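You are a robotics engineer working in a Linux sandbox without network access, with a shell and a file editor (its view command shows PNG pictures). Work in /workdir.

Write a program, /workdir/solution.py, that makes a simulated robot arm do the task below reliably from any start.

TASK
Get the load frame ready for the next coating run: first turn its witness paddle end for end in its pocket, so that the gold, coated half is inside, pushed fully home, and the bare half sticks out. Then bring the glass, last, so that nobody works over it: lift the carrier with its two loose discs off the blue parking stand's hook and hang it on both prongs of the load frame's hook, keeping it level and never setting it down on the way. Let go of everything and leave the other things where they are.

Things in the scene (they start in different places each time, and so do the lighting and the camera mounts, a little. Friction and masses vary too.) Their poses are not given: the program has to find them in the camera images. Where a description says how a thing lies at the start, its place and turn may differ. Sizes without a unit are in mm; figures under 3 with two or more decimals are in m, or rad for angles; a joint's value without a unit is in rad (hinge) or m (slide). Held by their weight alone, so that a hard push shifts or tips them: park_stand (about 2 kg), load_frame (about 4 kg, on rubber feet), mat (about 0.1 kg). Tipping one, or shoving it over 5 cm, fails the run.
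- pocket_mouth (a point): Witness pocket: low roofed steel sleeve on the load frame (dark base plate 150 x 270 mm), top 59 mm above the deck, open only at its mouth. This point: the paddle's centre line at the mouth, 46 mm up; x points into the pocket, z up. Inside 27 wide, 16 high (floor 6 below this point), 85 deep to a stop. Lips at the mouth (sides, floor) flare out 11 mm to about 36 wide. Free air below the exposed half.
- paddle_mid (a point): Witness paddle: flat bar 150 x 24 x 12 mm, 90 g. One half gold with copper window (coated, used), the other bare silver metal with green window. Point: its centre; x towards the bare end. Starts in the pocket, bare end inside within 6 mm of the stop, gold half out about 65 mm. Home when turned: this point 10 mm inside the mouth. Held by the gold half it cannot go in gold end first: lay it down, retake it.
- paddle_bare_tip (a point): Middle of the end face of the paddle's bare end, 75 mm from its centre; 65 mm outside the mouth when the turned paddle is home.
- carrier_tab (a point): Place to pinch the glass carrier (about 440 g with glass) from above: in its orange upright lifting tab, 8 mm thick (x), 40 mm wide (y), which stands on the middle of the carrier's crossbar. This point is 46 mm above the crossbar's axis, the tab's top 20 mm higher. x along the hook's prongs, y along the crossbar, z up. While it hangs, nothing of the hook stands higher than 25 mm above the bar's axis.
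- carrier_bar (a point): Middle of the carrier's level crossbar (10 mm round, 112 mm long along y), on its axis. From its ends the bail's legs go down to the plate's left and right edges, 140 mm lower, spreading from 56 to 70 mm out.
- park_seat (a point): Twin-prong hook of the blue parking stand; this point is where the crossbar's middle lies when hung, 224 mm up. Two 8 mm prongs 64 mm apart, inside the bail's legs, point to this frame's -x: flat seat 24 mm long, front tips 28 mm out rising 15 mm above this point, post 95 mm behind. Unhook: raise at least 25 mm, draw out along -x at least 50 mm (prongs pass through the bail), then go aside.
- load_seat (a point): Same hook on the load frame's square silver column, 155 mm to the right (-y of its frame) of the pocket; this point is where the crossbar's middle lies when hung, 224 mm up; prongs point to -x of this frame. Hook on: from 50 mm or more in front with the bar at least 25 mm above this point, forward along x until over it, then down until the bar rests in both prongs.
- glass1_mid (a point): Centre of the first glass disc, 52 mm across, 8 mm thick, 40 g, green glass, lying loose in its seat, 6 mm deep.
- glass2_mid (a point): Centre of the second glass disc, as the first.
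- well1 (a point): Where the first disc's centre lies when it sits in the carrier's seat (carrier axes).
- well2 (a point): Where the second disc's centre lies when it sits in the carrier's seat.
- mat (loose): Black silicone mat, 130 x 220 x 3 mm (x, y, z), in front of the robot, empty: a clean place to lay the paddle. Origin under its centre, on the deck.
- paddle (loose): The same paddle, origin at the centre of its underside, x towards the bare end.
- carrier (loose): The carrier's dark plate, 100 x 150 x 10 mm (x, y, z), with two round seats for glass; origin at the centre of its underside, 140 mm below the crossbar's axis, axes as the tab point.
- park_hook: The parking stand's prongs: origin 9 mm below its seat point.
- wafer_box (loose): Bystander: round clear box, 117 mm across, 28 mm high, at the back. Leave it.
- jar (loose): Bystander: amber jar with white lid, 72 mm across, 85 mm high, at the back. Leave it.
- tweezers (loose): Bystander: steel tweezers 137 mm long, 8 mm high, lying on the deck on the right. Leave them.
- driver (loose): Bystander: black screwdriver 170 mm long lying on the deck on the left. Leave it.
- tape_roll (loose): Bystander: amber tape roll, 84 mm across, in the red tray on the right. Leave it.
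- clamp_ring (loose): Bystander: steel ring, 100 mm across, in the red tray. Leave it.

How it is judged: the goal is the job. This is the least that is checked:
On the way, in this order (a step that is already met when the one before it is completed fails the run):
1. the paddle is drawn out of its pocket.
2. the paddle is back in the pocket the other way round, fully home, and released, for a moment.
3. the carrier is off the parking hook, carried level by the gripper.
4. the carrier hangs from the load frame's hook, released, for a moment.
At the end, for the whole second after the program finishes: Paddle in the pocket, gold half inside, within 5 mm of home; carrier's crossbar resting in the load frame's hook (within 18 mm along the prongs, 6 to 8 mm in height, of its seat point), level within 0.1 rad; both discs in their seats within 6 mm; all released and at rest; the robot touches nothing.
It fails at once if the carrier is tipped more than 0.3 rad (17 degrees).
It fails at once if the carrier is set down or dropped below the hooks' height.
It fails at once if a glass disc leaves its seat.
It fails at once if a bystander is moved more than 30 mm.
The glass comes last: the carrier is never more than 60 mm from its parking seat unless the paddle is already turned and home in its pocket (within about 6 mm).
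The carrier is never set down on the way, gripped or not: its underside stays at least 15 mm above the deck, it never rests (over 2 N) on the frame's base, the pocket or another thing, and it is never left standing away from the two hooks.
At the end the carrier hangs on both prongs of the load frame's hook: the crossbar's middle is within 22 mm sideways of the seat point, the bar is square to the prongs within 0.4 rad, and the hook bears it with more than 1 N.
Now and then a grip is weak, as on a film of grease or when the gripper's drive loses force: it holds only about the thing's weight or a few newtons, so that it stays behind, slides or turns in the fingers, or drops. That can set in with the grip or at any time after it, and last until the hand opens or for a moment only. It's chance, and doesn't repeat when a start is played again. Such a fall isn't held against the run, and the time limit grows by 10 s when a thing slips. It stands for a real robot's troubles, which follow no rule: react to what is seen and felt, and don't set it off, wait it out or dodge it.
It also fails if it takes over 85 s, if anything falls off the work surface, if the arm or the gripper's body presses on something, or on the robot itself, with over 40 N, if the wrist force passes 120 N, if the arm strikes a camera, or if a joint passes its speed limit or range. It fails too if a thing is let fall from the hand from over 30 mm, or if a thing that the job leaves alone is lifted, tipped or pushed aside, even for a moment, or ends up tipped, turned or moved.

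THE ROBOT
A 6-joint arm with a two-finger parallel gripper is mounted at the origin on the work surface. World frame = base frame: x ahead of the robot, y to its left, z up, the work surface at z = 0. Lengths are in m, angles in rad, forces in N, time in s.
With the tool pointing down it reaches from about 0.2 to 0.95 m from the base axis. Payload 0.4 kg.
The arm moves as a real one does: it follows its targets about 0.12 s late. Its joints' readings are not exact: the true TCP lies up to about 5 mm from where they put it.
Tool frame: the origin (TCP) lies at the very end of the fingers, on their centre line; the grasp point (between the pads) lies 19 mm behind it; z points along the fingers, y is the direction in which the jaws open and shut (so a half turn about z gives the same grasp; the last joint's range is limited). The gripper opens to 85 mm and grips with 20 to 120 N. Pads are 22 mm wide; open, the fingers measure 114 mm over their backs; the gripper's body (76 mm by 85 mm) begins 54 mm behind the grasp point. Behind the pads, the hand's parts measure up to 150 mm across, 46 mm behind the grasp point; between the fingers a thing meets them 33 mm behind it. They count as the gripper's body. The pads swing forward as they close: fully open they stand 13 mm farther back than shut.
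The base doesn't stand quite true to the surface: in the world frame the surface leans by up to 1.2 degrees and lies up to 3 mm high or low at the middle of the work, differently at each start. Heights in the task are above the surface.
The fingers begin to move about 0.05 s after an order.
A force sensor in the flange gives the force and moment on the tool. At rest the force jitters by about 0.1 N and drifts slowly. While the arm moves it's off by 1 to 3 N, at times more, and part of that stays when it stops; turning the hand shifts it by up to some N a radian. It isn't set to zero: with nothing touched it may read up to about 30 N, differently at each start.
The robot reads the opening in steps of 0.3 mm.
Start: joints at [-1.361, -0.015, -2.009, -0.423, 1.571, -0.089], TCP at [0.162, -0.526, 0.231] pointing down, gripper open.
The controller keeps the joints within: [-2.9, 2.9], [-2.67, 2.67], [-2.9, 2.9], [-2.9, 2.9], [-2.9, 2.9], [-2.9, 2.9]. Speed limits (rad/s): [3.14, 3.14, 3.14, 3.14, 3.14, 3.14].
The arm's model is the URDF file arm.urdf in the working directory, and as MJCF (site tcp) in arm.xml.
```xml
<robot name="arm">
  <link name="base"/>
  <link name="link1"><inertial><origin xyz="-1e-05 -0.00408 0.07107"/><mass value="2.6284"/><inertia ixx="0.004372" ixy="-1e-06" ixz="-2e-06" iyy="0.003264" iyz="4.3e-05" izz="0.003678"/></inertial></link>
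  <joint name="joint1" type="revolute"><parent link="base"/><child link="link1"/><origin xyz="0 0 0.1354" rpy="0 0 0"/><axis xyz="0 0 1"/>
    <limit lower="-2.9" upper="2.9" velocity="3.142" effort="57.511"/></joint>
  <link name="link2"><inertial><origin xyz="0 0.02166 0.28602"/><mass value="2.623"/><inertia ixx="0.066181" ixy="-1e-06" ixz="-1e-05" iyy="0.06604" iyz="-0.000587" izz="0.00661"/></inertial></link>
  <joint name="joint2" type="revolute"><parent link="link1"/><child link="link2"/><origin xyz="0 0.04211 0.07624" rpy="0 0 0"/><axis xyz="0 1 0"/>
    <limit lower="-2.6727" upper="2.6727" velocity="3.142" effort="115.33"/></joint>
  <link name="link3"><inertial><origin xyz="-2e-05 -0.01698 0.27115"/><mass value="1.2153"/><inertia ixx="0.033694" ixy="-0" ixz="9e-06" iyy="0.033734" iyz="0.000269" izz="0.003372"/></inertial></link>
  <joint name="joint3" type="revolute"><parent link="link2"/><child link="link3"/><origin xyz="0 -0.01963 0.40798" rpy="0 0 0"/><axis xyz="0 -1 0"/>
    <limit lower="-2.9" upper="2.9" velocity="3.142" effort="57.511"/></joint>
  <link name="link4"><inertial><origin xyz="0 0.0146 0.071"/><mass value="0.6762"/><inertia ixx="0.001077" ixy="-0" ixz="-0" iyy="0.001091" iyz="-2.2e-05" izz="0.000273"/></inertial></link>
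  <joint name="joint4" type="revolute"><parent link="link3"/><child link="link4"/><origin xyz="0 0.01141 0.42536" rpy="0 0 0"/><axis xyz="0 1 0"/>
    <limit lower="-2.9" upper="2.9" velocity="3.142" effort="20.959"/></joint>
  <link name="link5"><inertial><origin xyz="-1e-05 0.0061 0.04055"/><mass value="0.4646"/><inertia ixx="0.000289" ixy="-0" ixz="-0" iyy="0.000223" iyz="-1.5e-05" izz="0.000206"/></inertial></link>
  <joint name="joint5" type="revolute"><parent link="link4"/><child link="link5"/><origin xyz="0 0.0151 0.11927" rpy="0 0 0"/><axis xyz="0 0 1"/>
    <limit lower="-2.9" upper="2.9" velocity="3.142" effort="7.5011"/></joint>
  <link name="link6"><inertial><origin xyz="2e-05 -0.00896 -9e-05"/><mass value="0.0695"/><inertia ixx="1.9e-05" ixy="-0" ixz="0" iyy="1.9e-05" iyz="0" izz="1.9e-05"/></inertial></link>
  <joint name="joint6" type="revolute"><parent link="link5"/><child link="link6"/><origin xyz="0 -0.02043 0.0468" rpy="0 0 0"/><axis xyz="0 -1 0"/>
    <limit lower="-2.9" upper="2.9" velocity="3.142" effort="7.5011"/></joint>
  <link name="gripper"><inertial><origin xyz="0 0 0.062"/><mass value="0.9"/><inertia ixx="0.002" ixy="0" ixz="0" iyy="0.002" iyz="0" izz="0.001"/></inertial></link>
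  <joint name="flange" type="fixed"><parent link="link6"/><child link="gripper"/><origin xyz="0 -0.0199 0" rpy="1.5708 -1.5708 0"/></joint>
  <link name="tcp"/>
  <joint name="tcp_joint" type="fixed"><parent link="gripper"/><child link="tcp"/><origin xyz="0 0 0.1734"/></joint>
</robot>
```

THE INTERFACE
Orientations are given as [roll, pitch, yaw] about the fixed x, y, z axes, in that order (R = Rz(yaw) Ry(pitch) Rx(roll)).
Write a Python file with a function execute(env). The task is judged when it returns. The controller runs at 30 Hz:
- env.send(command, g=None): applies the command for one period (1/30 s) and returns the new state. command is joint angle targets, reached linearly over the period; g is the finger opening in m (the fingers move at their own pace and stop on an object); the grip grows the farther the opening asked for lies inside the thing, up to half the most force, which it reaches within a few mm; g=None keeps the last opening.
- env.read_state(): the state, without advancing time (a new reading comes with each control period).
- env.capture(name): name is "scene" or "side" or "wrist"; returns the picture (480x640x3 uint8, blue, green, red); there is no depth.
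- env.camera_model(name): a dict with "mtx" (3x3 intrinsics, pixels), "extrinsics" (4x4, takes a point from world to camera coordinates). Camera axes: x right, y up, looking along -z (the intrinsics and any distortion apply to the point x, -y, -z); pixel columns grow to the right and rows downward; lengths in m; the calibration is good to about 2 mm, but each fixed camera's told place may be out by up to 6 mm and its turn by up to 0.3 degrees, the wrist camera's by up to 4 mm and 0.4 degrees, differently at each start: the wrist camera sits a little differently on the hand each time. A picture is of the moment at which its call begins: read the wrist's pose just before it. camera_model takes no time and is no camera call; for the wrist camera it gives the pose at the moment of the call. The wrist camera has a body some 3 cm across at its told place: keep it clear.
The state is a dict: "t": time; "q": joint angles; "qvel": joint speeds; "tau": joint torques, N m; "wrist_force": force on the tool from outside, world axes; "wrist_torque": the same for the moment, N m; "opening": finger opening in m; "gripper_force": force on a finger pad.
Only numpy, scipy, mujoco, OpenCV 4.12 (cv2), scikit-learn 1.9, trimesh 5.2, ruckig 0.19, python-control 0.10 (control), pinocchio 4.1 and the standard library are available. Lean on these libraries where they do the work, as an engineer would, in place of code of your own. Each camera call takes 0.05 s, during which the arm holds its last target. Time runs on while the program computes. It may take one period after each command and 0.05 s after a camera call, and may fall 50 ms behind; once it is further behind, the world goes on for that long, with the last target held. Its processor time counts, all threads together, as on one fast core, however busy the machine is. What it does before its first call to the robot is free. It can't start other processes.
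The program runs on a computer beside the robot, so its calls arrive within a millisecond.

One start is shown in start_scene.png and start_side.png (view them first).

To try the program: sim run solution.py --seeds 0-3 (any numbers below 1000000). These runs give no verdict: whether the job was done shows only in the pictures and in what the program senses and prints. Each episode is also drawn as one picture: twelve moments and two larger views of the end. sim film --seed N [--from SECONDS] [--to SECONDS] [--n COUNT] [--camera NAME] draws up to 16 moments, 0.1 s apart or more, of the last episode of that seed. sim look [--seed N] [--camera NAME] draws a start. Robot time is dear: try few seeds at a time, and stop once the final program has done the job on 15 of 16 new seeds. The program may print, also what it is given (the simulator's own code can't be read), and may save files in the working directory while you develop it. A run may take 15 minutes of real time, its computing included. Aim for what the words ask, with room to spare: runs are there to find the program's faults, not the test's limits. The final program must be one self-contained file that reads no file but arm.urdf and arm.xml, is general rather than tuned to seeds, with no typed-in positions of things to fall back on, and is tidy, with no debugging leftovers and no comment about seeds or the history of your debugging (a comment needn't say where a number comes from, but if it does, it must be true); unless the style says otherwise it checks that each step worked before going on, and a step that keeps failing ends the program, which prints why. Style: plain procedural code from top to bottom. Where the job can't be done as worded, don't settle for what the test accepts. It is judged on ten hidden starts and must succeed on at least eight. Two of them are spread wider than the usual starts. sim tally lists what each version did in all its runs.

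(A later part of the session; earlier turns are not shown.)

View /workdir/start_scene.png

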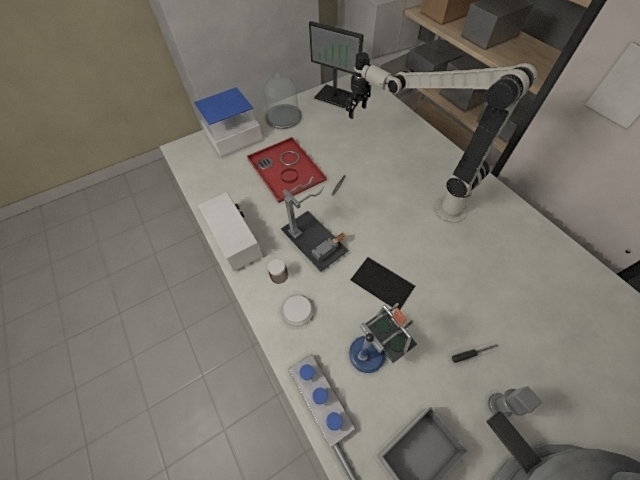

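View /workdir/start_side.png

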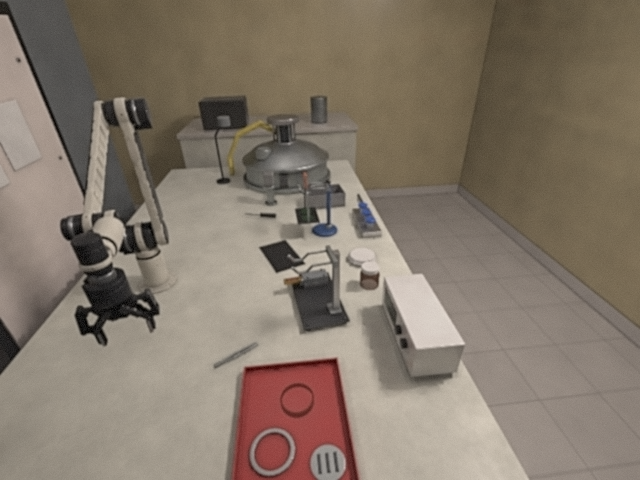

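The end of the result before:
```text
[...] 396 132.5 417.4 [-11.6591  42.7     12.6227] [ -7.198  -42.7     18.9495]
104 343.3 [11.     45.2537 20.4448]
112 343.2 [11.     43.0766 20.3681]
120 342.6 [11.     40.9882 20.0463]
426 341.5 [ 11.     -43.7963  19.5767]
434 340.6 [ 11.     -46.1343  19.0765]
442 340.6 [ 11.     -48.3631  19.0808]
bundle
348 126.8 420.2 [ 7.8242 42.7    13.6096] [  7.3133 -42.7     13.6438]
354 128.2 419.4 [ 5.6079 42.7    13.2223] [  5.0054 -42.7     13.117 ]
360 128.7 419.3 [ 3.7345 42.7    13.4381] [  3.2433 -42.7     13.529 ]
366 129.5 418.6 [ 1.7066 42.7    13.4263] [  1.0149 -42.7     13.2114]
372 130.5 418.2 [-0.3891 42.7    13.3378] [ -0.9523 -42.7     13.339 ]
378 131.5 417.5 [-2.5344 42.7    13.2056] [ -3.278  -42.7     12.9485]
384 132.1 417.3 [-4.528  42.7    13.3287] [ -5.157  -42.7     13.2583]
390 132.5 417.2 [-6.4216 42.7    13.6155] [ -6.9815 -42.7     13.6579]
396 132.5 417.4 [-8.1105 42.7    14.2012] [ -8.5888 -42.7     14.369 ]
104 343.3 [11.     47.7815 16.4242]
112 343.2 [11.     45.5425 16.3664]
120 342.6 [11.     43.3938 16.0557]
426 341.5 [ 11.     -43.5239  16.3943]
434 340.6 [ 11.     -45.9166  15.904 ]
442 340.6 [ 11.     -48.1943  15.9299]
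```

```bash
cd /workdir; cat > solution.py <<'E'
"""Turn the witness paddle in its pocket, then hang the glass carrier on the load frame.

Things are found by fitting their outlines to wrist camera pictures. Poses are 4x4 matrices.
The hand frame has its origin at the TCP, x towards the camera and z up the fingers.
"""
from itertools import product
from types import SimpleNamespace

import cv2
import mujoco
import numpy as np
from ruckig import InputParameter, Ruckig, Trajectory
from scipy.optimize import least_squares
from scipy.spatial import cKDTree
from scipy.spatial.transform import Rotation

cv2.setNumThreads(1)

DT = 1 / 30
TRIES = 4
FLIP = np.diag([1.0, -1.0, -1.0, 1.0])  # tool to hand axes, and camera to OpenCV axes
ARM = mujoco.MjModel.from_xml_path("arm.xml")
ARM_DATA = mujoco.MjData(ARM)

# Limits of a move: speed, acceleration, turning speed, turning acceleration.
FAST = (0.45, 1.2, 1.8, 5.0)
CARRY = (0.28, 0.6, 1.2, 2.5)
NEAR = (0.12, 0.5, 0.8, 2.5)

# The load frame's origin is on the deck under the pocket's mouth, the carrier's on its crossbar.
POCKET_HEIGHT = 0.046
HOME_DEPTH = 0.010
HOOK_HEIGHT = 0.224
LOAD_SEAT = (-0.029, -0.155, HOOK_HEIGHT)
CARRIER_DROP = 0.140
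HOOK_LIFT = 0.040
HOOK_FRONT = 0.075
TAB_GRIP = 0.024  # fingertips above the crossbar
PADDLE_GRIP = 0.044  # from the paddle's centre, along it
PADDLE_WIDTH = 0.024
TAB_WIDTH = 0.008
GAP = 0.022  # how much wider than a thing the fingers open
CLEAR_HEIGHT = 0.35  # fingertips above everything
GOLD, BARE = -1, 1  # the paddle's ends, as signs along its x


# ---------------------------------------------------------------- geometry

def pose(x=0.0, y=0.0, z=0.0, roll=0.0, pitch=0.0, yaw=0.0):
    matrix = np.eye(4)
    matrix[:3, :3] = Rotation.from_euler("xyz", [roll, pitch, yaw]).as_matrix()
    matrix[:3, 3] = x, y, z
    return matrix


def coords(matrix):
    return np.r_[matrix[:3, 3], Rotation.from_matrix(matrix[:3, :3]).as_euler("xyz")]


def relative(base, matrix):
    return np.linalg.inv(base) @ matrix


def apply(matrix, points):
    return np.asarray(points) @ matrix[:3, :3].T + matrix[:3, 3]


def raised(matrix, height):
    return pose(z=height) @ matrix


def yaw_of(matrix):
    return np.arctan2(matrix[1, 0], matrix[0, 0])


def on_deck(frame, x, y, height, yaw):
    """A pose at world x, y and yaw, parallel to the deck that the load frame stands on."""
    matrix = frame @ pose(yaw=yaw - yaw_of(frame))
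    z = frame[2, 3] + (height - frame[:2, 2] @ ([x, y] - frame[:2, 3])) / frame[2, 2]
    matrix[:3, 3] = x, y, z
    return matrix


def forward(joints):
    ARM_DATA.qpos[:] = joints
    mujoco.mj_kinematics(ARM, ARM_DATA)
    tool = np.eye(4)
    tool[:3, :3] = ARM_DATA.site_xmat[0].reshape(3, 3)
    tool[:3, 3] = ARM_DATA.site_xpos[0]
    return tool @ FLIP


def inverse(hand, joints):
    joints, jacobian = np.array(joints), np.zeros((6, 6))
    for _ in range(40):
        now = forward(joints)
        turn = Rotation.from_matrix(hand[:3, :3] @ now[:3, :3].T).as_rotvec()
        error = np.r_[hand[:3, 3] - now[:3, 3], turn]
        if np.abs(error).max() < 1e-5:
            return joints
        mujoco.mj_comPos(ARM, ARM_DATA)
        mujoco.mj_jacSite(ARM, ARM_DATA, jacobian[:3], jacobian[3:], 0)
        joints += np.clip(np.linalg.lstsq(jacobian, error, rcond=1e-4)[0], -0.3, 0.3)
    raise RuntimeError(f"{hand[:3, 3].round(3)} is out of reach")


def wrist_can_turn_to(hand):
    x, y = hand[:2, 3]
    first_joint = np.arctan2(y, x) - np.arcsin(0.049 / np.hypot(x, y))
    return abs(first_joint - yaw_of(hand)) < 2.75


# ---------------------------------------------------------------- outline models
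# A model has one row per edge point: position, tangent, inward direction, the normals of the
# two faces that meet there, and the picture channel that is higher inside than outside.

LIGHT, DARK, WARM, GREEN = range(4)
UP = np.array([0.0, 0.0, 1.0])


def edge(start, end, inward, channel, spacing, faces=(UP, -UP)):
    start, span = np.array(start), np.subtract(end, start)
    length = np.linalg.norm(span)
    count = max(1, round(length / spacing))
    shared = np.r_[span / length, inward, faces[0], faces[1], channel]
    return np.array([np.r_[start + span * (i + 1) / (count + 1), shared] for i in range(count)])


def rectangle(x0, x1, half_width, z, channel, spacing):
    x0, x1 = sorted((x0, x1))
    corners = np.array([[x0, -half_width, z], [x1, -half_width, z],
                        [x1, half_width, z], [x0, half_width, z]])
    return np.vstack([edge(a, b, np.cross(UP, b - a) / np.linalg.norm(b - a), channel, spacing)
                      for a, b in zip(corners, np.roll(corners, -1, axis=0))])


def box(low, high, channel, spacing):
    bounds, rows = np.array([low, high]), []
    for along, i, j in product(range(3), (0, 1), (0, 1)):
        first, second = (along + 1) % 3, (along + 2) % 3
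        ends = bounds.copy()
        ends[:, first], ends[:, second] = bounds[i, first], bounds[j, second]
        faces = np.eye(3)[first] * (2 * i - 1), np.eye(3)[second] * (2 * j - 1)
        rows.append(edge(*ends, -sum(faces), channel, spacing, faces))
    return np.vstack(rows)


def disc(centre, radius, channel):
    angles = np.linspace(0, 2 * np.pi, 28, endpoint=False)
    spokes = np.c_[np.cos(angles), np.sin(angles), 0 * angles]
    return np.array([np.r_[centre + radius * spoke, np.cross(UP, spoke), -spoke, UP, -UP, channel]
                     for spoke in spokes])


def window(end):
    return np.vstack([rectangle(end * 0.0247, end * 0.0669, 0.00925, 0.0064, DARK, 0.002),
                      rectangle(end * 0.0270, end * 0.0649, 0.00745, 0.0064, LIGHT, 0.002)])


def pads(opening):
    """The tips of the fully open pads."""
    rows = []
    for side in (-1, 1):
        y = side * opening / 2
        rows.append(edge([-0.006, y, 0.0133], [0.006, y, 0.0133], [0, side, 0], DARK, 0.001))
        rows.append(edge([0.011, y + side * 0.001, 0.0162], [0.011, y + side * 0.0055, 0.0162],
                         [-1, 0, 0], DARK, 0.0006))
    return np.vstack(rows)


GOLD_BODY = box([-0.075, -0.012, -0.006], [-0.013, 0.012, 0.006], WARM, 0.002)
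PADDLE_END = {GOLD: np.vstack([GOLD_BODY, window(GOLD)]), BARE: window(BARE)}
PADDLE = np.vstack([PADDLE_END[GOLD], PADDLE_END[BARE]])
FRAME = np.vstack([box([-0.040, -0.215, 0.010], [0.110, 0.055, 0.0164], DARK, 0.005),
                   rectangle(0.0, 0.090, 0.0216, 0.059, LIGHT, 0.0025)])
MAT = box([-0.065, -0.110, 0.0], [0.065, 0.110, 0.003], DARK, 0.006)
DISCS = [disc(np.array([0.0, y, -0.128]), 0.026, GREEN) for y in (-0.0365, 0.0365)]
CARRIER = np.vstack([box([-0.050, -0.075, -0.140], [0.050, 0.075, -0.130], DARK, 0.004),
                     box([-0.004, -0.020, 0.008], [0.004, 0.020, 0.066], WARM, 0.002), *DISCS])


# ---------------------------------------------------------------- vision

def look(robot):
    """A wrist picture, with its colour channels and the corrected camera pose."""
    state = robot.env.read_state()
    model = robot.env.camera_model("wrist")
    picture = robot.env.capture("wrist")
    hand = forward(state["q"])
    mount = robot.mount_fix @ relative(hand, np.linalg.inv(model["extrinsics"]) @ FLIP)
    blue, green, red = cv2.split(picture.astype(np.float32))
    grey = (blue + green + red) / 3
    view = SimpleNamespace(picture=picture, mtx=np.array(model["mtx"]), camera=hand @ mount,
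                           channels=[grey, -grey, red - blue, 2 * green - red - blue],
                           hand=hand, fingers=np.zeros(grey.shape, np.uint8))
    for side in (-1, 1):
        y = side * (state["opening"] / 2 - 0.0005)
        hull = product((-0.04, 0.014), (y, y + side * 0.06), (-0.001, 0.07))
        corners = project(view, apply(hand, list(hull))).astype(np.int32)
        cv2.fillConvexPoly(view.fingers, cv2.convexHull(corners), 1)
    view.fingers[430:] = 1
    return view


def project(view, points):
    local = (points - view.camera[:3, 3]) @ view.camera[:3, :3]
    depth = np.maximum(local[..., 2:], 1e-3)
    return local[..., :2] / depth * view.mtx.diagonal()[:2] + view.mtx[:2, 2]


def in_sight(view, pixels):
    height, width = view.fingers.shape
    inside = np.all((pixels > 4) & (pixels < [width - 5, height - 5]), axis=-1)
    column, row = np.moveaxis(np.where(inside[..., None], pixels, 0).astype(int), -1, 0)
    return inside & (view.fingers[row, column] == 0)


def find_edges(view, model, where, reach):
    """For each outline point in sight, the strongest edge within `reach` pixels across it."""
    to_eye = relative(where, view.camera)[:3, 3] - model[:, :3]
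    outline = ((model[:, 9:12] * to_eye).sum(1) > 0) != ((model[:, 12:15] * to_eye).sum(1) > 0)
    model = model[outline & in_sight(view, project(view, apply(where, model[:, :3])))]
    pixels, along, inward = (project(view, apply(where, model[:, :3] + 1e-4 * step))
                             for step in (0, model[:, 3:6], model[:, 6:9]))
    along = (along - pixels) / (np.linalg.norm(along - pixels, axis=1, keepdims=True) + 1e-9)
    normal = along[:, ::-1] * [1, -1]
    normal *= np.sign((normal * (inward - pixels)).sum(1, keepdims=True))

    steps = np.arange(-reach - 1, reach + 1.1, 0.5)
    grid = (pixels[:, None, None] + steps[:, None, None] * normal[:, None, None]
            + np.array([[-1.5], [0.0], [1.5]]) * along[:, None, None])
    grid = grid.reshape(len(model), 3 * len(steps), 2).astype(np.float32)
    profile = np.zeros(grid.shape[:2])
    for channel in np.unique(model[:, 15]).astype(int):
        rows = model[:, 15] == channel
        profile[rows] = cv2.remap(view.channels[channel], grid[rows], None, cv2.INTER_LINEAR,
                                  borderMode=cv2.BORDER_REPLICATE)
    profile = profile.reshape(len(model), len(steps), 3).mean(2)
    rise = profile[:, 3:] - profile[:, :-3]
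    peak = np.clip(rise.argmax(1), 1, rise.shape[1] - 2)
    before, top, after = (rise[np.arange(len(model)), peak + i] for i in (-1, 0, 1))
    fraction = 0.5 * (before - after) / np.minimum(before - 2 * top + after, -1e-3)
    offset = steps[peak] + 0.75 + 0.5 * fraction
    found = (top > 6) & (top >= before) & (top >= after)
    return SimpleNamespace(points=model[found, :3], normal=normal[found], offset=offset[found],
                           pixels=(pixels + offset[:, None] * normal)[found], tried=len(model))


def support(views, model, where, tolerance=1.2):
    """The share of the outline in sight that lies on an edge."""
    edges = [find_edges(view, model, where, tolerance + 1) for view in views]
    hits = sum((np.abs(e.offset) < tolerance).sum() for e in edges)
    return hits / max(sum(e.tried for e in edges), 25)


def fit(views, model, guess, spread, reaches=(10, 5, 2.5)):
    """Refine a pose on the edges; `spread` is how far each coordinate may be from the guess."""
    spread, change = np.array(spread), np.zeros(6)
    for reach in reaches:
        edges = [find_edges(view, model, guess @ pose(*change * spread), reach) for view in views]
        count = sum(len(e.points) for e in edges)
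        if count < 12:
            break

        def residuals(trial):
            where = guess @ pose(*trial * spread)
            misses = np.concatenate([
                ((project(view, apply(where, e.points)) - e.pixels) * e.normal).sum(1)
                for view, e in zip(views, edges)])
            return np.r_[np.arctan(3 * misses / reach) * 12 / np.sqrt(count), trial]

        change = least_squares(residuals, change, method="lm", ftol=1e-3, max_nfev=60).x
    return guess @ pose(*change * spread)


def calibrate_camera(robot):
    """Correct the camera's told place on the hand by where it sees the open pads."""
    view = look(robot)
    view.fingers[:] = 0
    model = pads(robot.state["opening"])
    guesses = [view.hand @ pose(x, y, z) for x, y, z in product((-0.003, 0, 0.003), repeat=3)]
    guess = max(guesses, key=lambda g: support([view], model, g, 4))
    seen = fit([view], model, guess, [0.01] * 3 + [1e-4] * 3, (10, 6, 3, 2))
    if support([view], model, seen, 2) < 0.5:
        raise RuntimeError("the wrist camera does not see the pads")
    robot.mount_fix = relative(seen, view.hand)


CELL = 0.005
MAP_X, MAP_Y = np.meshgrid(np.arange(0.15, 0.92, CELL), np.arange(-0.68, 0.68, CELL))


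def top_map(views, height, feature):
    """A feature of the pictures, averaged on the horizontal plane at `height`."""
    total, weight = np.zeros(MAP_X.shape, np.float32), np.zeros(MAP_X.shape, np.float32)
    for view in views:
        pixels = project(view, np.dstack([MAP_X, MAP_Y, np.full(MAP_X.shape, height)]))
        seen = in_sight(view, pixels)
        image = cv2.blur(feature(view).astype(np.float32), (3, 3))
        total += seen * cv2.remap(image, pixels.astype(np.float32), None, cv2.INTER_LINEAR)
        weight += seen
    return total / np.maximum(weight, 1)


def darkness(view):
    grey = view.channels[LIGHT]
    return np.clip(1 - grey / np.percentile(grey, 70), 0, 0.5)


def goldness(view):
    return cv2.inRange(cv2.cvtColor(view.picture, cv2.COLOR_BGR2HSV), (4, 90, 70), (28, 255, 255))


def greenness(view):
    return cv2.inRange(cv2.cvtColor(view.picture, cv2.COLOR_BGR2HSV), (40, 50, 15), (95, 255, 255))


def match_rectangles(layers, allowed=1.0):
    """The x, y and yaw at which every (map, rectangle) layer stands out from its surround."""
    x, y = np.meshgrid(*[np.arange(-36, 37) * CELL] * 2)
    best = (0.0, None)
    for yaw in np.radians(np.arange(-90, 90, 5)):
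        along, across = x * np.cos(yaw) + y * np.sin(yaw), y * np.cos(yaw) - x * np.sin(yaw)
        score = allowed
        for image, (centre_x, centre_y, size_x, size_y) in layers:
            out = np.maximum(abs(along - centre_x) - size_x / 2, abs(across - centre_y) - size_y / 2)
            inner, outer = (out > -0.02) & (out <= 0), (out > 0) & (out < 0.012)
            kernel = (inner / inner.sum() - outer / outer.sum()).astype(np.float32)
            score = score * np.maximum(cv2.filter2D(image, -1, kernel), 0)
        cell = np.unravel_index(score.argmax(), score.shape)
        if score[cell] > best[0]:
            best = (score[cell], (MAP_X[cell], MAP_Y[cell], yaw))
    return best[1]


def locate(name, views, model, layers, height, allowed=1.0):
    """Search the whole work area for a thing whose origin is at `height`."""
    match = match_rectangles(layers, allowed)
    if match is None:
        raise RuntimeError(f"cannot find the {name}")
    guess = pose(match[0], match[1], height, yaw=match[2])
    where = fit(views, model, guess, [0.02, 0.02, 0.008, 0.01, 0.01, 0.1], (14, 9, 5, 3))
    if support(views, model, where, 2.5) < 0.35:
        raise RuntimeError(f"cannot make out the {name}")
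    return where


def locate_frame(views):
    plate, gold = top_map(views, 0.016, darkness), top_map(views, 0.052, goldness)
    layers = [(plate, (0, 0, 0.15, 0.27)), (gold, (-0.072, 0.080, 0.062, 0.024))]
    from_centre = pose(-0.035, 0.080)
    model = FRAME.copy()
    model[:, :3] += from_centre[:3, 3]
    return locate("load frame", views, model, layers, 0.0) @ from_centre


def locate_carrier(views, height):
    glass = top_map(views, height - 0.128, greenness)
    layers = [(top_map(views, height - 0.130, darkness), (0, 0, 0.10, 0.15)),
              (glass, (0, -0.0365, 0.048, 0.048)), (glass, (0, 0.0365, 0.048, 0.048))]
    carrier = locate("carrier", views, CARRIER, layers, height)
    return carrier if carrier[:2, 0] @ carrier[:2, 3] > 0 else carrier @ pose(yaw=np.pi)


def locate_mat(views, frame, carrier):
    allowed = np.ones(MAP_X.shape)
    for x, y, _ in (apply(frame, [0.035, -0.080, 0]), carrier[:3, 3]):
        allowed *= np.hypot(MAP_X - x, MAP_Y - y) > 0.08
    layers = [(top_map(views, 0.003, darkness), (0, 0, 0.13, 0.22))]
    return locate("mat", views, MAT, layers, 0.0, allowed)


def windows_seen(view, frame, height):
    """The paddle end, x, y and yaw of each window-shaped patch, taken to be at `height`."""
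    plane = apply(frame, [[0, 0, height], [0.1, 0, height], [0.1, 0.1, height], [0, 0.1, height]])
    to_plane = cv2.getPerspectiveTransform(np.float32(project(view, plane)), np.float32(plane[:, :2]))
    copper = cv2.inRange(cv2.cvtColor(view.picture, cv2.COLOR_BGR2HSV), (2, 70, 60), (13, 255, 255))
    for end, mask in ((GOLD, copper), (BARE, greenness(view))):
        mask = cv2.morphologyEx(mask, cv2.MORPH_OPEN, np.ones((3, 3)))
        for contour in cv2.findContours(mask, cv2.RETR_EXTERNAL, cv2.CHAIN_APPROX_SIMPLE)[0]:
            flat = cv2.perspectiveTransform(np.float32(contour), to_plane)
            (x, y), (a, b), angle = cv2.minAreaRect(flat * 1000)
            if 28 < max(a, b) < 48 and 9 < min(a, b) < 21:
                yield end, x / 1000, y / 1000, np.radians(angle + 90 * (b > a))


def search_paddle(view, frame):
    """The paddle's pose, in the pocket or lying loose, or None."""
    guesses = []
    for end, x, y, _ in windows_seen(view, frame, POCKET_HEIGHT + 0.006):
        along, across = coords(relative(frame, on_deck(frame, x, y, POCKET_HEIGHT, 0)))[:2]
        if abs(across) < 0.01 and -0.13 < along < 0:
            guesses.append((in_pocket(frame, end, along + 0.046), PADDLE_END[end]))
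    for end, x, y, yaw in windows_seen(view, frame, 0.014):
        for heading in (yaw, yaw + np.pi):
            guesses.append((on_deck(frame, x, y, 0.008, heading) @ pose(-end * 0.046), PADDLE))
    best, best_support = None, 0.5
    for guess, model in guesses:
        paddle = fit([view], model, guess, [0.01, 0.01, 0.005, 0.01, 0.05, 0.1], (6, 4, 2))
        share = support([view], model, paddle)
        if share > best_support:
            best, best_support = paddle, share
    return best


def in_pocket(frame, end_out, depth, lift=0.0):
    """The paddle's pose with `end_out` sticking out and its centre `depth` inside the mouth."""
    return frame @ pose(depth, 0, POCKET_HEIGHT + lift, yaw=np.pi * (end_out == BARE))


def end_sticking_out(frame, paddle):
    """The end that sticks out of the pocket, or None if the paddle is not in it."""
    x, y, z, _, _, yaw = coords(relative(frame, paddle))
    if x < -0.08 or abs(y) > 0.008 or abs(z - POCKET_HEIGHT) > 0.012:
        return None
    return GOLD if abs(yaw) < np.pi / 2 else BARE


# ---------------------------------------------------------------- clearance
# Obstacles are chains of points 5 mm in radius; the hand and its load are balls (x, y, z, radius).

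def rod(start, end):
    return np.linspace(start, end, int(np.linalg.norm(np.subtract(end, start)) / 0.012) + 2)


def slab(x0, x1, y0, y1, z):
    return np.vstack([rod([x, y0, z], [x, y1, z]) for x, _, _ in rod([x0, 0, 0], [x1, 0, 0])])


def balls(points, radius):
    return np.c_[points, np.full(len(points), radius)]


HOOK_BODY = np.vstack([rod([-0.028, y, z], [0.095, y, z]) for y in (-0.034, 0.034) for z in (-0.01, 0.011)]
                      + [rod([0.095, -0.05, 0.015], [0.095, 0.05, 0.015]),
                         rod([0.095, 0, 0.03], [0.095, 0, -HOOK_HEIGHT])])
STAND_BODY = np.vstack([HOOK_BODY, slab(0.045, 0.15, -0.05, 0.05, 0.015 - HOOK_HEIGHT)])
FRAME_BODY = np.vstack([HOOK_BODY + LOAD_SEAT, slab(-0.035, 0.105, -0.21, 0.05, 0.011),
                        slab(-0.005, 0.085, -0.017, 0.017, 0.054),
                        slab(-0.005, 0.085, -0.017, 0.017, 0.033)])
CARRIER_BODY = np.vstack([slab(-0.045, 0.045, -0.07, 0.07, -0.135), rod([0, -0.056, 0], [0, 0.056, 0])]
                         + [rod([0, s * 0.056, 0], [0, s * 0.07, -0.135]) for s in (-1, 1)]
                         + [rod([0, s * 0.015, 0], [0, s * 0.015, 0.061]) for s in (-1, 1)])
PADDLE_BODY = balls(rod([-0.065, 0, 0], [0.065, 0, 0]), 0.013)
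HAND_BODY = np.array([[0, s * y, z, r] for s in (-1, 1)
                      for y, z, r in ((0.027, 0.012, 0.012), (0.037, 0.04, 0.018), (0.05, 0.067, 0.022))]
                     + [[0, 0, z, 0.046] for z in (0.09, 0.125, 0.16, 0.195, 0.225)]
                     + [[0.08, 0.012, 0.141, 0.024], [0.05, 0.006, 0.15, 0.024]])


def set_obstacles(robot, *bodies):
    robot.obstacles = cKDTree(np.vstack([apply(where, points) for where, points in bodies]))


def hand_with(held, body):
    return np.vstack([HAND_BODY, np.c_[apply(held, body[:, :3]), body[:, 3]]])


def clearance(robot, places, body=HAND_BODY):
    """The least distance, up to 40 mm, from the body to an obstacle over rows of coordinates."""
    places = np.atleast_2d(places)
    turns = Rotation.from_euler("xyz", places[:, 3:]).as_matrix()
    centres = np.einsum("nij,kj->nki", turns, body[:, :3]) + places[:, None, :3]
    distances = robot.obstacles.query(centres, distance_upper_bound=0.095)[0]
    return min((distances - body[:, 3]).min() - 0.005, 0.04)


def drawn_in(place, distance):
    radius = np.hypot(*place[:2])
    return np.r_[place[:2] * max(radius - distance, min(radius, 0.3)) / radius, place[2:]]


def route(robot, goal, body=HAND_BODY):
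    """Waypoints to the goal: straight if that is clear, else nearer the base or over the top."""
    start, goal = coords(robot.target), coords(goal)
    wanted = min(0.028, clearance(robot, [start, goal], body) - 0.002)
    floors = (0.0, CLEAR_HEIGHT) if body is HAND_BODY else (0.0,)
    paths = []
    for first, last, floor in product((0, 0.05, 0.1, 0.17), (0, 0.05, 0.1, 0.17), floors):
        leave, arrive = drawn_in(start, first), drawn_in(goal, last)
        over = [np.r_[p[:2], max(p[2], floor), p[3:]] for p in (leave, arrive)]
        path = np.array([start, leave, *over, arrive, goal])
        steps = np.linalg.norm(np.diff(path[:, :3], axis=0), axis=1)
        keep = np.r_[True, np.abs(np.diff(path, axis=0)).max(1) > 1e-6]
        paths.append((steps.sum() + 0.05 * keep.sum(), path[keep]))
    best, best_room = None, -np.inf
    for _, path in sorted(paths, key=lambda entry: entry[0]):
        places = [np.linspace(a, b, 2 + int(np.abs((b - a) * [80, 80, 80, 8, 8, 8]).max()))
                  for a, b in zip(path, path[1:])]
        room = clearance(robot, np.vstack([start, *places]), body)
        if room > best_room:
            best, best_room = path, room
        if room >= wanted:
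            break
    if best_room < min(wanted, 0.004):
        raise RuntimeError(f"no clear way to {goal[:3].round(3)}")
    return [pose(*place) for place in best[1:]]


# ---------------------------------------------------------------- motion

def command(robot, hand):
    joints = inverse(hand, robot.joints)
    if np.any(np.abs(joints) > ARM.jnt_range[:, 1]):
        raise RuntimeError(f"a joint would leave its range at {hand[:3, 3].round(3)}")
    robot.target, robot.joints = hand, joints
    robot.state = robot.env.send(joints, robot.opening)


def wait(robot, seconds):
    """Hold still, and return the mean wrist force meanwhile."""
    forces = []
    for _ in range(round(seconds / DT)):
        command(robot, robot.target)
        forces.append(robot.state["wrist_force"])
    return np.mean(forces, axis=0)


def hand_pose(robot):
    return forward(robot.state["q"])


def settle(robot, tolerance):
    for _ in range(24):
        command(robot, robot.target)
        error = coords(relative(robot.target, hand_pose(robot)))
        if np.linalg.norm(error * [1, 1, 1, 0.15, 0.15, 0.15]) < tolerance:
            break


def timing(change, joint_change, limits):
    """A jerk-limited run from 0 to 1 for one straight leg."""
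    speed, acceleration, turn_speed, turn_acceleration = limits
    length, turn = np.linalg.norm(change[:3]), np.linalg.norm(change[3:])
    top_acceleration = 1 / max(length / acceleration, turn / turn_acceleration, 1e-3)
    request, run = InputParameter(1), Trajectory(1)
    request.current_position, request.target_position = [0.0], [1.0]
    request.max_velocity = [1 / max(length / speed, turn / turn_speed, joint_change / 1.9, 1e-2)]
    request.max_acceleration, request.max_jerk = [top_acceleration], [8 * top_acceleration]
    Ruckig(1).calculate(request, run)
    return run


def move(robot, waypoints, limits=FAST, tolerance=0.0008, abort=None):
    """Go through the waypoints in straight legs with slightly rounded corners."""
    places = [coords(hand) for hand in (robot.target, *waypoints)]
    legs, end, joints = [], 0.0, robot.joints
    for start, goal in zip(places, places[1:]):
        before = joints
        for place in np.linspace(start, goal, 4)[1:]:
            joints = inverse(pose(*place), joints)
        run = timing(goal - start, np.abs(joints - before).max(), limits)
        begin = max(end - min(0.3, run.duration / 2), end / 2)
        legs.append((begin, run, goal - start))
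        end = begin + run.duration
    for t in np.arange(DT, end + DT, DT):
        travel = sum(change * run.at_time(np.clip(t - begin, 0, run.duration))[0][0]
                     for begin, run, change in legs)
        command(robot, pose(*places[0] + travel))
        if abort is not None and abort(robot):
            return False
    settle(robot, tolerance)
    return True


def feel_along(robot, direction, distance, speed, stop_force, bias):
    """Creep along a direction, giving way sideways; True if something stops the hand."""
    travelled, pace, force = 0.0, 0.0, np.zeros(3)
    for _ in range(round((distance / speed + 4) / DT)):
        force += 0.6 * (robot.state["wrist_force"] - bias - force)
        if -force @ direction > stop_force:
            return True
        sideways = force - (force @ direction) * direction
        excess = sideways * max(1 - 3.0 / (np.linalg.norm(sideways) + 1e-6), 0)
        left = distance - travelled
        if left <= 0:
            break
        pace = min(pace + 0.4 * DT, speed / (1 + np.linalg.norm(excess) / 3), np.sqrt(0.6 * left))
        step = min(pace * DT, left)
        travelled += step
        command(robot, pose(*direction * step + give_way(excess)) @ robot.target)
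    return False


def give_way(force):
    return np.clip(0.0005 * force, -0.008, 0.008) * DT


def relax(robot, direction, bias):
    """Take back the target along a direction until the hand only just presses that way."""
    for _ in range(20):
        pressing = -(robot.state["wrist_force"] - bias) @ direction
        if pressing < 3:
            break
        command(robot, pose(*give_way(-pressing * direction)) @ robot.target)


def grip(robot, width):
    """Close on a thing, centring on it by feel; True if it is firmly between the pads."""
    bias = wait(robot, 0.1)
    jaws = robot.target[:3, 1]
    robot.opening = 0.0
    for tick in range(30):
        push = (robot.state["wrist_force"] - bias) @ jaws
        excess = push - np.clip(push, -2, 2)
        command(robot, pose(*give_way(excess * jaws)) @ robot.target)
        if tick > 12 and abs(excess) < 1 and robot.state["gripper_force"] > 30:
            break
    return abs(robot.state["opening"] - width) < 0.004 and robot.state["gripper_force"] > 15


def release(robot, width):
    robot.opening = width + GAP
    for _ in range(25):
        command(robot, robot.target)
        if robot.state["opening"] > robot.opening - 0.002:
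            break


def hand_is_empty(robot):
    return robot.state["opening"] < 0.004


def report(robot, text):
    print(f"{robot.state['t']:5.1f} s  {text}")


# ---------------------------------------------------------------- the job

def survey(robot):
    """Pictures from high above the right, the middle and the left of the work area."""
    views = []
    for y in sorted((-0.27, 0.0, 0.27), key=lambda y: abs(y - robot.target[1, 3])):
        above = pose(0.50, y, 0.50, pitch=-0.3)
        climb = [raised(robot.target, CLEAR_HEIGHT - robot.target[2, 3])]
        move(robot, climb * int(robot.target[2, 3] < 0.3) + [above], tolerance=0.003)
        views.append(look(robot))
    return views


def paddle_grip(paddle, end):
    """The hand's pose on one end of the paddle, with the camera looking along the rest of it."""
    return paddle @ pose(end * PADDLE_GRIP, 0, -0.004, yaw=np.pi * (end == BARE))


def measure_frame(robot, scene, views):
    scene.frame = fit(views, FRAME, scene.frame, [0.01, 0.01, 0.01, 0.015, 0.015, 0.05], (12, 6, 3, 2))
    if support(views, FRAME, scene.frame, 1.5) < 0.4:
        raise RuntimeError("cannot make out the pocket")


def inspect_pocket(robot, scene):
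    """Measure the load frame from above its mouth; returns the paddle's pose if it is in sight."""
    above = scene.frame @ pose(-0.035, 0, 0.17)
    move(robot, route(robot, above))
    scene.frame_view = look(robot)
    measure_frame(robot, scene, [scene.frame_view])
    return search_paddle(scene.frame_view, scene.frame)


def find_paddle(robot, scene):
    """Look for the paddle from above where the hand last had it, then over a wider area."""
    x, y = robot.target[:2, 3]
    spots = [(x, y), scene.mat[:2, 3], apply(scene.frame, [-0.1, 0, 0])[:2]]
    robot.opening = PADDLE_WIDTH + GAP
    for x, y in spots:
        move(robot, route(robot, pose(x - 0.03, y, CLEAR_HEIGHT, pitch=-0.3)), tolerance=0.002)
        paddle = search_paddle(look(robot), scene.frame)
        if paddle is not None:
            return paddle
    raise RuntimeError("cannot find the paddle")


def take_paddle(robot, scene, paddle, end):
    """Hover over one end, measure the paddle again and grip it; returns its pose in the hand."""
    pocketed = end_sticking_out(scene.frame, paddle) is not None
    model = PADDLE_END[end] if pocketed else PADDLE
    robot.opening = PADDLE_WIDTH + GAP
    move(robot, route(robot, raised(paddle_grip(paddle, end), 0.04)))
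    view = look(robot)
    if pocketed:
        measure_frame(robot, scene, [scene.frame_view, view])
    if pocketed or abs(paddle[2, 0]) < 0.05:
        height = coords(relative(scene.frame, paddle))[2]
        paddle = on_deck(scene.frame, *paddle[:2, 3], height, yaw_of(paddle))
    paddle = fit([view], model, paddle, [0.01, 0.01, 0.005, 0.002, 0.003, 0.05], (12, 6, 4, 2))
    if support([view], model, paddle) < 0.45:
        report(robot, "the paddle is not where it was expected")
        return None
    hand = paddle_grip(paddle, end)
    move(robot, [raised(hand, 0.02), hand], NEAR, tolerance=0.0004)
    if not grip(robot, PADDLE_WIDTH):
        report(robot, "no firm grip on the paddle")
        release(robot, PADDLE_WIDTH)
        return None
    return relative(paddle_grip(np.eye(4), end), np.eye(4))


def paddle_in_hand(robot, held):
    """The paddle's pose in the hand as the camera sees it, or None if it has slipped."""
    if hand_is_empty(robot):
        return None
    view = look(robot)
    paddle = fit([view], PADDLE, view.hand @ held, [0.005, 0.002, 0.003, 0.003, 0.015, 0.015], (8, 4, 2))
    shift = coords(relative(view.hand @ held, paddle))
    if support([view], PADDLE, paddle) < 0.5 or abs(shift[4]) > 0.06 or abs(shift[0]) > 0.008:
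        return None
    return relative(view.hand, paddle)


def put_down_here(robot, scene):
    """Lower a paddle that has slipped in the fingers until it bears, and let go of it."""
    report(robot, "the paddle slipped")
    if not hand_is_empty(robot):
        height = coords(relative(scene.frame, robot.target))[2]
        feel_along(robot, -UP, max(height - 0.007, 0), 0.035, 6, wait(robot, 0.1))
    release(robot, PADDLE_WIDTH)
    move(robot, [raised(robot.target, 0.04)], NEAR, tolerance=0.005)


def choose_place_on_mat(robot, scene, end):
    """The place on the mat that leaves the hand most room at both ends of the paddle."""
    best, best_score = None, -np.inf
    for x, y, heading, skew in product((-0.015, -0.035, 0.015), (0, -0.025, 0.025), (-1, 1), (0, -0.3, 0.3)):
        paddle = scene.mat @ pose(x, y, 0.009, yaw=heading * np.pi / 2 + skew)
        if abs(x) + 0.075 * abs(np.sin(skew)) + 0.012 > 0.06:
            continue
        hands = [raised(paddle_grip(paddle, e), z) for e in (end, BARE) for z in (0, 0.04)]
        if all(wrist_can_turn_to(hand) for hand in hands):
            score = clearance(robot, [coords(hand) for hand in hands])
            score -= 0.05 * np.hypot(x + 0.015, y) + 0.005 * abs(skew)
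            if score > best_score:
                best, best_score = paddle, score
    if best_score < 0:
        raise RuntimeError("there is no room for the hand over the mat")
    return on_deck(scene.frame, *best[:2, 3], 0.009, yaw_of(best))


def clear_paddle(robot, scene, paddle, held):
    """Draw the gripped paddle out of the pocket, or lift it; returns its pose in the hand."""
    if end_sticking_out(scene.frame, paddle) is None:
        height = coords(relative(scene.frame, paddle))[2]
        move(robot, [raised(robot.target, max(0.04 - height, 0.015))], NEAR, tolerance=0.002)
    else:
        inside = coords(relative(scene.frame, paddle))[0] + 0.075
        bias = wait(robot, 0.1)
        move(robot, [raised(robot.target, 0.001)], NEAR, tolerance=0.002)
        if feel_along(robot, -scene.frame[:3, 0], inside + 0.045, 0.07, 20, bias):
            raise RuntimeError("the paddle is stuck in the pocket")
        settle(robot, 0.002)
    return paddle_in_hand(robot, held)


def lay_on_mat(robot, scene, held, end):
    """Lay the held paddle on the mat; returns where it lies, or None if it slipped."""
    place = choose_place_on_mat(robot, scene, end)
    above = raised(place @ np.linalg.inv(held), 0.035)
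    if move(robot, route(robot, above, hand_with(held, PADDLE_BODY)), CARRY, 0.002, hand_is_empty):
        held = paddle_in_hand(robot, held)
    if held is None or hand_is_empty(robot):
        put_down_here(robot, scene)
        return None
    move(robot, [raised(place @ np.linalg.inv(held), 0.008)], NEAR, tolerance=0.001)
    bias = wait(robot, 0.1)
    if not feel_along(robot, -UP, 0.018, 0.012, 3.5, bias):
        raise RuntimeError("the paddle does not meet the mat")
    relax(robot, -UP, bias)
    paddle = hand_pose(robot) @ held
    release(robot, PADDLE_WIDTH)
    move(robot, [raised(robot.target, 0.035)], tolerance=0.01)
    report(robot, "the paddle lies on the mat")
    return paddle


def line_up_paddle(robot, scene, held):
    """Bring the gold tip in front of the mouth; returns the paddle's pose in the hand."""
    front = in_pocket(scene.frame, BARE, -0.125, 0.001)
    path = route(robot, front @ np.linalg.inv(held), hand_with(held, PADDLE_BODY))
    held = paddle_in_hand(robot, held) if move(robot, path, CARRY, 0.002, hand_is_empty) else None
    if held is not None:
        ready = in_pocket(scene.frame, BARE, -0.093, 0.001)
        move(robot, [ready @ np.linalg.inv(held)], NEAR, tolerance=0.0005)
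    return held


def push_home(robot, scene, held):
    """Slide the held paddle in to the stop and let go; False if it is blocked at the mouth."""
    def depth():
        return coords(relative(scene.frame, hand_pose(robot) @ held))[0]

    inward, bias = scene.frame[:3, 0], wait(robot, 0.15)
    for goal, speed, force in ((-0.068, 0.025, 7), (HOME_DEPTH - 0.005, 0.05, 10), (HOME_DEPTH + 0.005, 0.008, 6)):
        left = goal - coords(relative(scene.frame, robot.target @ held))[0]
        if left > 0 and feel_along(robot, inward, left, speed, force, bias):
            break
    relax(robot, inward, bias)
    if depth() < -0.01:
        report(robot, f"the paddle is blocked {1000 * (HOME_DEPTH - depth()):.0f} mm short of home")
        feel_along(robot, -inward, depth() + 0.125, 0.07, 20, bias)
        settle(robot, 0.002)
        return False
    release(robot, PADDLE_WIDTH)
    move(robot, [raised(robot.target, 0.04)], NEAR, tolerance=0.01)
    return True


def end_to_take(robot, scene, paddle):
    """The end that sticks out of the pocket; of a loose paddle the bare end if there is room."""
    out = end_sticking_out(scene.frame, paddle)
    if out is not None:
        return out
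    for room, end in product((0.006, -0.002), (BARE, GOLD)):
        hands = [raised(paddle_grip(paddle, end), z) for z in (0, 0.04)]
        if wrist_can_turn_to(hands[0]) and clearance(robot, [coords(h) for h in hands]) > room:
            return end
    raise RuntimeError("the paddle lies where the hand cannot take it")


def is_home(scene, paddle):
    depth = coords(relative(scene.frame, paddle))[0]
    return end_sticking_out(scene.frame, paddle) == BARE and depth > HOME_DEPTH - 0.002


def turn_paddle(robot, scene):
    """Each round takes the paddle where it is and brings it one stage nearer home."""
    robot.opening = PADDLE_WIDTH + GAP
    paddle = inspect_pocket(robot, scene)
    for _ in range(2 + TRIES):
        if paddle is None:
            paddle = find_paddle(robot, scene)
        if is_home(scene, paddle):
            return
        end = end_to_take(robot, scene, paddle)
        started_in = end_sticking_out(scene.frame, paddle) == BARE
        held = take_paddle(robot, scene, paddle, end)
        if held is None:
            move(robot, [raised(robot.target, 0.04)], NEAR, tolerance=0.01)
            paddle = None
            continue
        if not started_in:
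            held = clear_paddle(robot, scene, paddle, held)
        if held is not None and end == BARE and not started_in:
            held = line_up_paddle(robot, scene, held)
        if held is not None and end == BARE:
            if push_home(robot, scene, held):
                paddle = inspect_pocket(robot, scene)
                continue
            held = paddle_in_hand(robot, held)
        if held is None:
            put_down_here(robot, scene)
            paddle = None
        else:
            paddle = lay_on_mat(robot, scene, held, end)
    if paddle is None or not is_home(scene, paddle):
        raise RuntimeError("the paddle could not be brought home")


def measure_carrier(views, guess):
    """The carrier's pose near a guess, or None if it is not there."""
    carrier = fit(views, CARRIER, guess, [0.01, 0.01, 0.01, 0.03, 0.03, 0.05], (14, 8, 4, 2))
    return carrier if support(views, CARRIER, carrier, 1.5) > 0.45 else None


def tab_grip(scene, carrier, side):
    level = on_deck(scene.frame, 0, 0, 0, yaw_of(carrier) + side * np.pi / 2)
    level[:3, 3] = apply(carrier, [0, 0, TAB_GRIP])
    return level


def take_carrier(robot, scene, carrier, side):
    """Measure the carrier from above and pinch its tab; returns its pose, or None."""
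    robot.opening = TAB_WIDTH + GAP + 0.008
    move(robot, route(robot, raised(tab_grip(scene, carrier, side), 0.10)))
    views = [look(robot)]
    carrier = measure_carrier(views, carrier)
    if carrier is not None:
        move(robot, [raised(tab_grip(scene, carrier, side), 0.055)])
        carrier = measure_carrier(views + [look(robot)], carrier)
    if carrier is None:
        report(robot, "the carrier is not where it was expected")
        return None
    hand = tab_grip(scene, carrier, side)
    move(robot, [raised(hand, 0.045), hand], NEAR, tolerance=0.0005)
    return carrier


def carrier_in_hand(robot, held):
    """The carrier's pose in the hand as the camera sees it, or None if the hand has lost it."""
    if hand_is_empty(robot):
        return None
    view = look(robot)
    guesses = [view.hand @ held @ pose(z=-drop) for drop in np.arange(0, 0.04, 0.005)]
    carrier = measure_carrier([view], max(guesses, key=lambda g: support([view], CARRIER, g, 2.5)))
    return None if carrier is None else relative(view.hand, carrier)


def has_slid(held, now):
    shift = coords(relative(held, now))
    return np.linalg.norm(shift[:3]) > 0.005 or np.abs(shift[3:5]).max() > 0.06


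def lower_onto_hook(robot, seat, held):
    """From in front of or above a seat: over it, down until the hook bears, and let go."""
    hand = seat @ np.linalg.inv(held)
    move(robot, [raised(hand, HOOK_LIFT), raised(hand, 0.012)], NEAR, tolerance=0.001)
    bias = wait(robot, 0.15)
    if not hand_is_empty(robot) and not feel_along(robot, -UP, 0.022, 0.012, 6, bias):
        report(robot, "the hook was not felt")
    relax(robot, -UP, bias + 4 * UP)
    release(robot, TAB_WIDTH)


def carry(robot, scene, carrier, seat):
    """Lift the pinched carrier off and hang it on the seat; returns where it was left, or None."""
    held = relative(tab_grip(scene, carrier, scene.side), on_deck_like(scene, carrier))
    start = hand_pose(robot) @ held
    lift = HOOK_HEIGHT + HOOK_LIFT - coords(relative(scene.frame, start))[2]
    move(robot, [raised(robot.target, lift)], NEAR, tolerance=0.002)
    now = carrier_in_hand(robot, held)
    if now is None or has_slid(held, now):
        report(robot, "the carrier slipped while being lifted")
        if now is not None:
            lower_onto_hook(robot, start, now)
        return start
    held = now
    set_obstacles(robot, (scene.frame, FRAME_BODY), (scene.stand, STAND_BODY))
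    out = pose(*-HOOK_FRONT * start[:3, 0]) @ robot.target
    front = seat @ pose(-HOOK_FRONT, 0, HOOK_LIFT)
    body = hand_with(held, balls(CARRIER_BODY[::2], 0.008))
    path = [out] + route(robot, front @ np.linalg.inv(held), body, out)
    now = carrier_in_hand(robot, held) if move(robot, path, CARRY, 0.002, hand_is_empty) else None
    if now is None:
        report(robot, "the carrier was lost on the way")
        return None
    if has_slid(held, now):
        report(robot, "the carrier slid on the way")
        move(robot, [front @ np.linalg.inv(now)], NEAR, tolerance=0.003)
    lower_onto_hook(robot, seat, now)
    return seat


def on_deck_like(scene, thing):
    level = on_deck(scene.frame, 0, 0, 0, yaw_of(thing))
    level[:3, 3] = thing[:3, 3]
    return level


def hangs_on(seat, carrier):
    x, y, z, roll, _, yaw = coords(relative(seat, carrier))
    return abs(x) < 0.014 and abs(y) < 0.016 and abs(z) < 0.007 and abs(roll) < 0.06 and abs(yaw) < 0.25


def hang_carrier(robot, scene):
    seat, carrier = scene.frame @ pose(*LOAD_SEAT), scene.stand
    scene.side = 1
    for _ in range(TRIES):
        carrier = take_carrier(robot, scene, carrier, scene.side)
        if carrier is not None and grip(robot, TAB_WIDTH):
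            carrier = carry(robot, scene, carrier, seat)
        release(robot, TAB_WIDTH)
        move(robot, [raised(robot.target, 0.075)], NEAR, tolerance=0.001)
        if carrier is not None:
            view = look(robot)
            carrier = measure_carrier([view], carrier)
        if carrier is None:
            raise RuntimeError("lost")
        if hangs_on(seat, carrier):
            return
    raise RuntimeError("the carrier could not be hung on the load frame")


def execute(env):
    state = env.read_state()
    robot = SimpleNamespace(env=env, state=state, joints=state["q"], target=forward(state["q"]),
                            opening=None, mount_fix=np.eye(4), obstacles=None)
    try:
        calibrate_camera(robot)
        views = survey(robot)
        scene = SimpleNamespace(frame=locate_frame(views), stand=locate_carrier(views, HOOK_HEIGHT))
        scene.mat = locate_mat(views, scene.frame, scene.stand)
        set_obstacles(robot, (scene.frame, FRAME_BODY), (scene.stand, STAND_BODY),
                      (scene.stand, CARRIER_BODY))
        report(robot, "found the load frame, the carrier and the mat")
        turn_paddle(robot, scene)
        report(robot, "the paddle is turned and home")
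        hang_carrier(robot, scene)
        report(robot, "the carrier hangs on the load frame")
    except RuntimeError as error:
        report(robot, f"stopped: {error}")
E
python - <<'E'
s=open('/workdir/solution.py').read()
s=s.replace("def route(robot, goal, body=HAND_BODY):","def route(robot, goal, body=HAND_BODY, start=None):").replace("start, goal = coords(robot.target), coords(goal)","start, goal = coords(robot.target if start is None else start), coords(goal)")
open('/workdir/solution.py','w').write(s)
E
cat > dev.py <<'E'
import pickle,time,traceback,glob
exec(open('solution.py').read())
np.set_printoptions(precision=1,suppress=True,linewidth=170)
LOG=dict(shots=[],ticks=[],fits=[],ev=[])
class W:
    def __init__(s,e): s.e=e
    def send(s,q,g=None):
        st=s.e.send(q,g);LOG['ticks'].append((np.array(q),g,st));return st
    def read_state(s): return s.e.read_state()
    def camera_model(s,n): return s.e.camera_model(n)
    def capture(s,n):
        st=s.e.read_state();m=s.e.camera_model(n);i=s.e.capture(n);LOG['shots'].append((st,m,i));return i
_fit=fit;_look=look;_ex=execute
def look(r):
    v=_look(r);v.i=len(LOG['shots'])-1;v.fix=r.mount_fix;return v
def fit(views,model,guess,spread,*a):
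    T=_fit(views,model,guess,spread,*a);LOG['fits'].append(([v.i for v in views],views[0].fix,model,guess,spread,a,T));return T
def wrap(n):
    f=globals()[n]
    def g(r,*a,**k):
        t=r.state['t'];o=f(r,*a,**k);LOG['ev'].append((n,t,r.state['t'],o if isinstance(o,(bool,np.bool_,np.ndarray)) or o is None else ''));return o
    globals()[n]=g
for n in 'move feel_along relax grip release paddle_in_hand carrier_in_hand'.split():wrap(n)
def execute(env):
    try:_ex(W(env))
    except Exception: print(traceback.format_exc())
    n=f'd/run_{time.time():.2f}.pk';print(n);pickle.dump(LOG,open(n,'wb'))
E
cat > an.py <<'E'
import pickle,sys,glob
exec(open('solution.py').read())
np.set_printoptions(precision=1,suppress=True,linewidth=170)
def mk(shot,fix):
    st,m,i=shot
    return look(SimpleNamespace(mount_fix=fix,env=SimpleNamespace(read_state=lambda:st,camera_model=lambda n:m,capture=lambda n:i)))
def load(k):
    return pickle.load(open(sorted(glob.glob('d/run_*'))[int(k)] if len(str(k))<5 else k,'rb'))
if __name__=='__main__':
    L=load(sys.argv[1]);I=[s[2].copy() for s in L['shots']]
    for idx,fix,model,guess,spread,a,T in L['fits']:
        V=[mk(L['shots'][i],fix) for i in idx]
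        if idx==[0]:V[0].fingers[:]=0
        print(idx,f"t={L['shots'][idx[-1]][0]['t']:.1f}",len(model),f'{support(V,model,T):.2f}',coords(T)*1e3,'d',coords(relative(guess,T))*1e3)
        for i,v in zip(idx,V):
            e=find_edges(v,model,T,2.5)
            for p in project(v,apply(T,e.points)):cv2.circle(I[i],tuple(np.round(p).astype(int)),1,(0,0,255),-1)
            for p in e.pixels[abs(e.offset)<1]:cv2.circle(I[i],tuple(np.round(p).astype(int)),1,(0,255,0),-1)
    for i,im in enumerate(I):cv2.putText(im,str(i),(5,470),0,1,(0,255,255),2)
    I+=[I[0]*0]*(-len(I)%4)
    cv2.imwrite('d/m.png',cv2.resize(np.vstack([np.hstack(I[k:k+4]) for k in range(0,len(I),4)]),None,fx=.78,fy=.78,interpolation=cv2.INTER_AREA))
    print(' | '.join(f'{n} {a:.1f}-{b:.1f}'+(f' {o}' if n in('feel_along','grip') else '') for n,a,b,o in L['ev']))
    import matplotlib.pyplot as plt
    T=L['ticks'];t=np.array([s['t'] for q,g,s in T]);f,a=plt.subplots(4,1,figsize=(19,12),sharex=True)
    a[0].plot(t,[1e3*coords(relative(forward(q),forward(s['q'])))[:3] for q,g,s in T]);a[0].set_ylim(-5,5)
    F=np.array([s['wrist_force'] for q,g,s in T]);a[1].plot(t,F-np.median(F,0));a[2].plot(t,[(s['opening']*1e3,s['gripper_force']) for q,g,s in T]);a[3].plot(t,[forward(s['q'])[:3,3] for q,g,s in T])
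    for x in a:x.grid()
    if len(sys.argv)>2:a[0].set_xlim(float(sys.argv[2]),float(sys.argv[3]))
    plt.tight_layout();plt.savefig('d/pl.png')
E
python - <<'E'
import os;os.chdir('/workdir')
exec(open('an.py').read().split('if __name__')[0]);import time
S,L=pickle.load(open('d/p2.pk','rb'))
sh=[(dict(q=s['q'],opening=.0854),dict(mtx=s['K'],extrinsics=s['E']),s['img']) for s in S[2:]]
st,m,i=sh[0];r=SimpleNamespace(mount_fix=np.eye(4),state=st,env=SimpleNamespace(read_state=lambda:st,camera_model=lambda n:m,capture=lambda n:i))
t=time.process_time();calibrate_camera(r);print(coords(r.mount_fix)*1e3,time.process_time()-t)
V=[mk(s,r.mount_fix) for s in sh[1:]]
t=time.process_time();F=locate_frame(V[:3]);C=locate_carrier(V[:3],.224);Mt=locate_mat(V[:3],F,C);print(time.process_time()-t)
for T in(F,C,Mt):print(coords(T)*1e3)
sc=SimpleNamespace(frame=F,mat=Mt)
for k in(7,8):measure_frame(r,sc,[V[k]]);print(coords(sc.frame)*1e3,coords(relative(sc.frame,search_paddle(V[k],sc.frame)))*1e3)
print(coords(measure_carrier([V[13],V[14]],C))*1e3)
set_obstacles(r,(F,FRAME_BODY),(C,STAND_BODY),(C,CARRIER_BODY))
t=time.process_time();print(coords(choose_place_on_mat(r,sc,GOLD))*1e3,time.process_time()-t)
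E
```

```text
[ 2.   0.9 -0.6 -0.  -0.  -0. ] 0.04141071299999988
0.9638552369999998
[645.1 240.2   6.8  15.    3.8  93.3]
[ 498.5 -246.   222.3   15.9    3.8 -288.4]
[516.2  55.5   1.3   5.4   1.5 175.9]
[646.5 237.9   6.7  18.9  -5.4  89. ] [ 4.8  0.1 39.   1.3 53.1 -2.7]
[646.7 237.1   6.4  18.   -2.1  89.6] [ 5.3 -0.1 43.3 -1.2 17.9 -4.1]
[ 497.3 -246.9  222.6    7.7    6.2 -290.7]
[  501.5    52.9    12.      3.7    17.7 -1394.8] 0.02744205700000002
```

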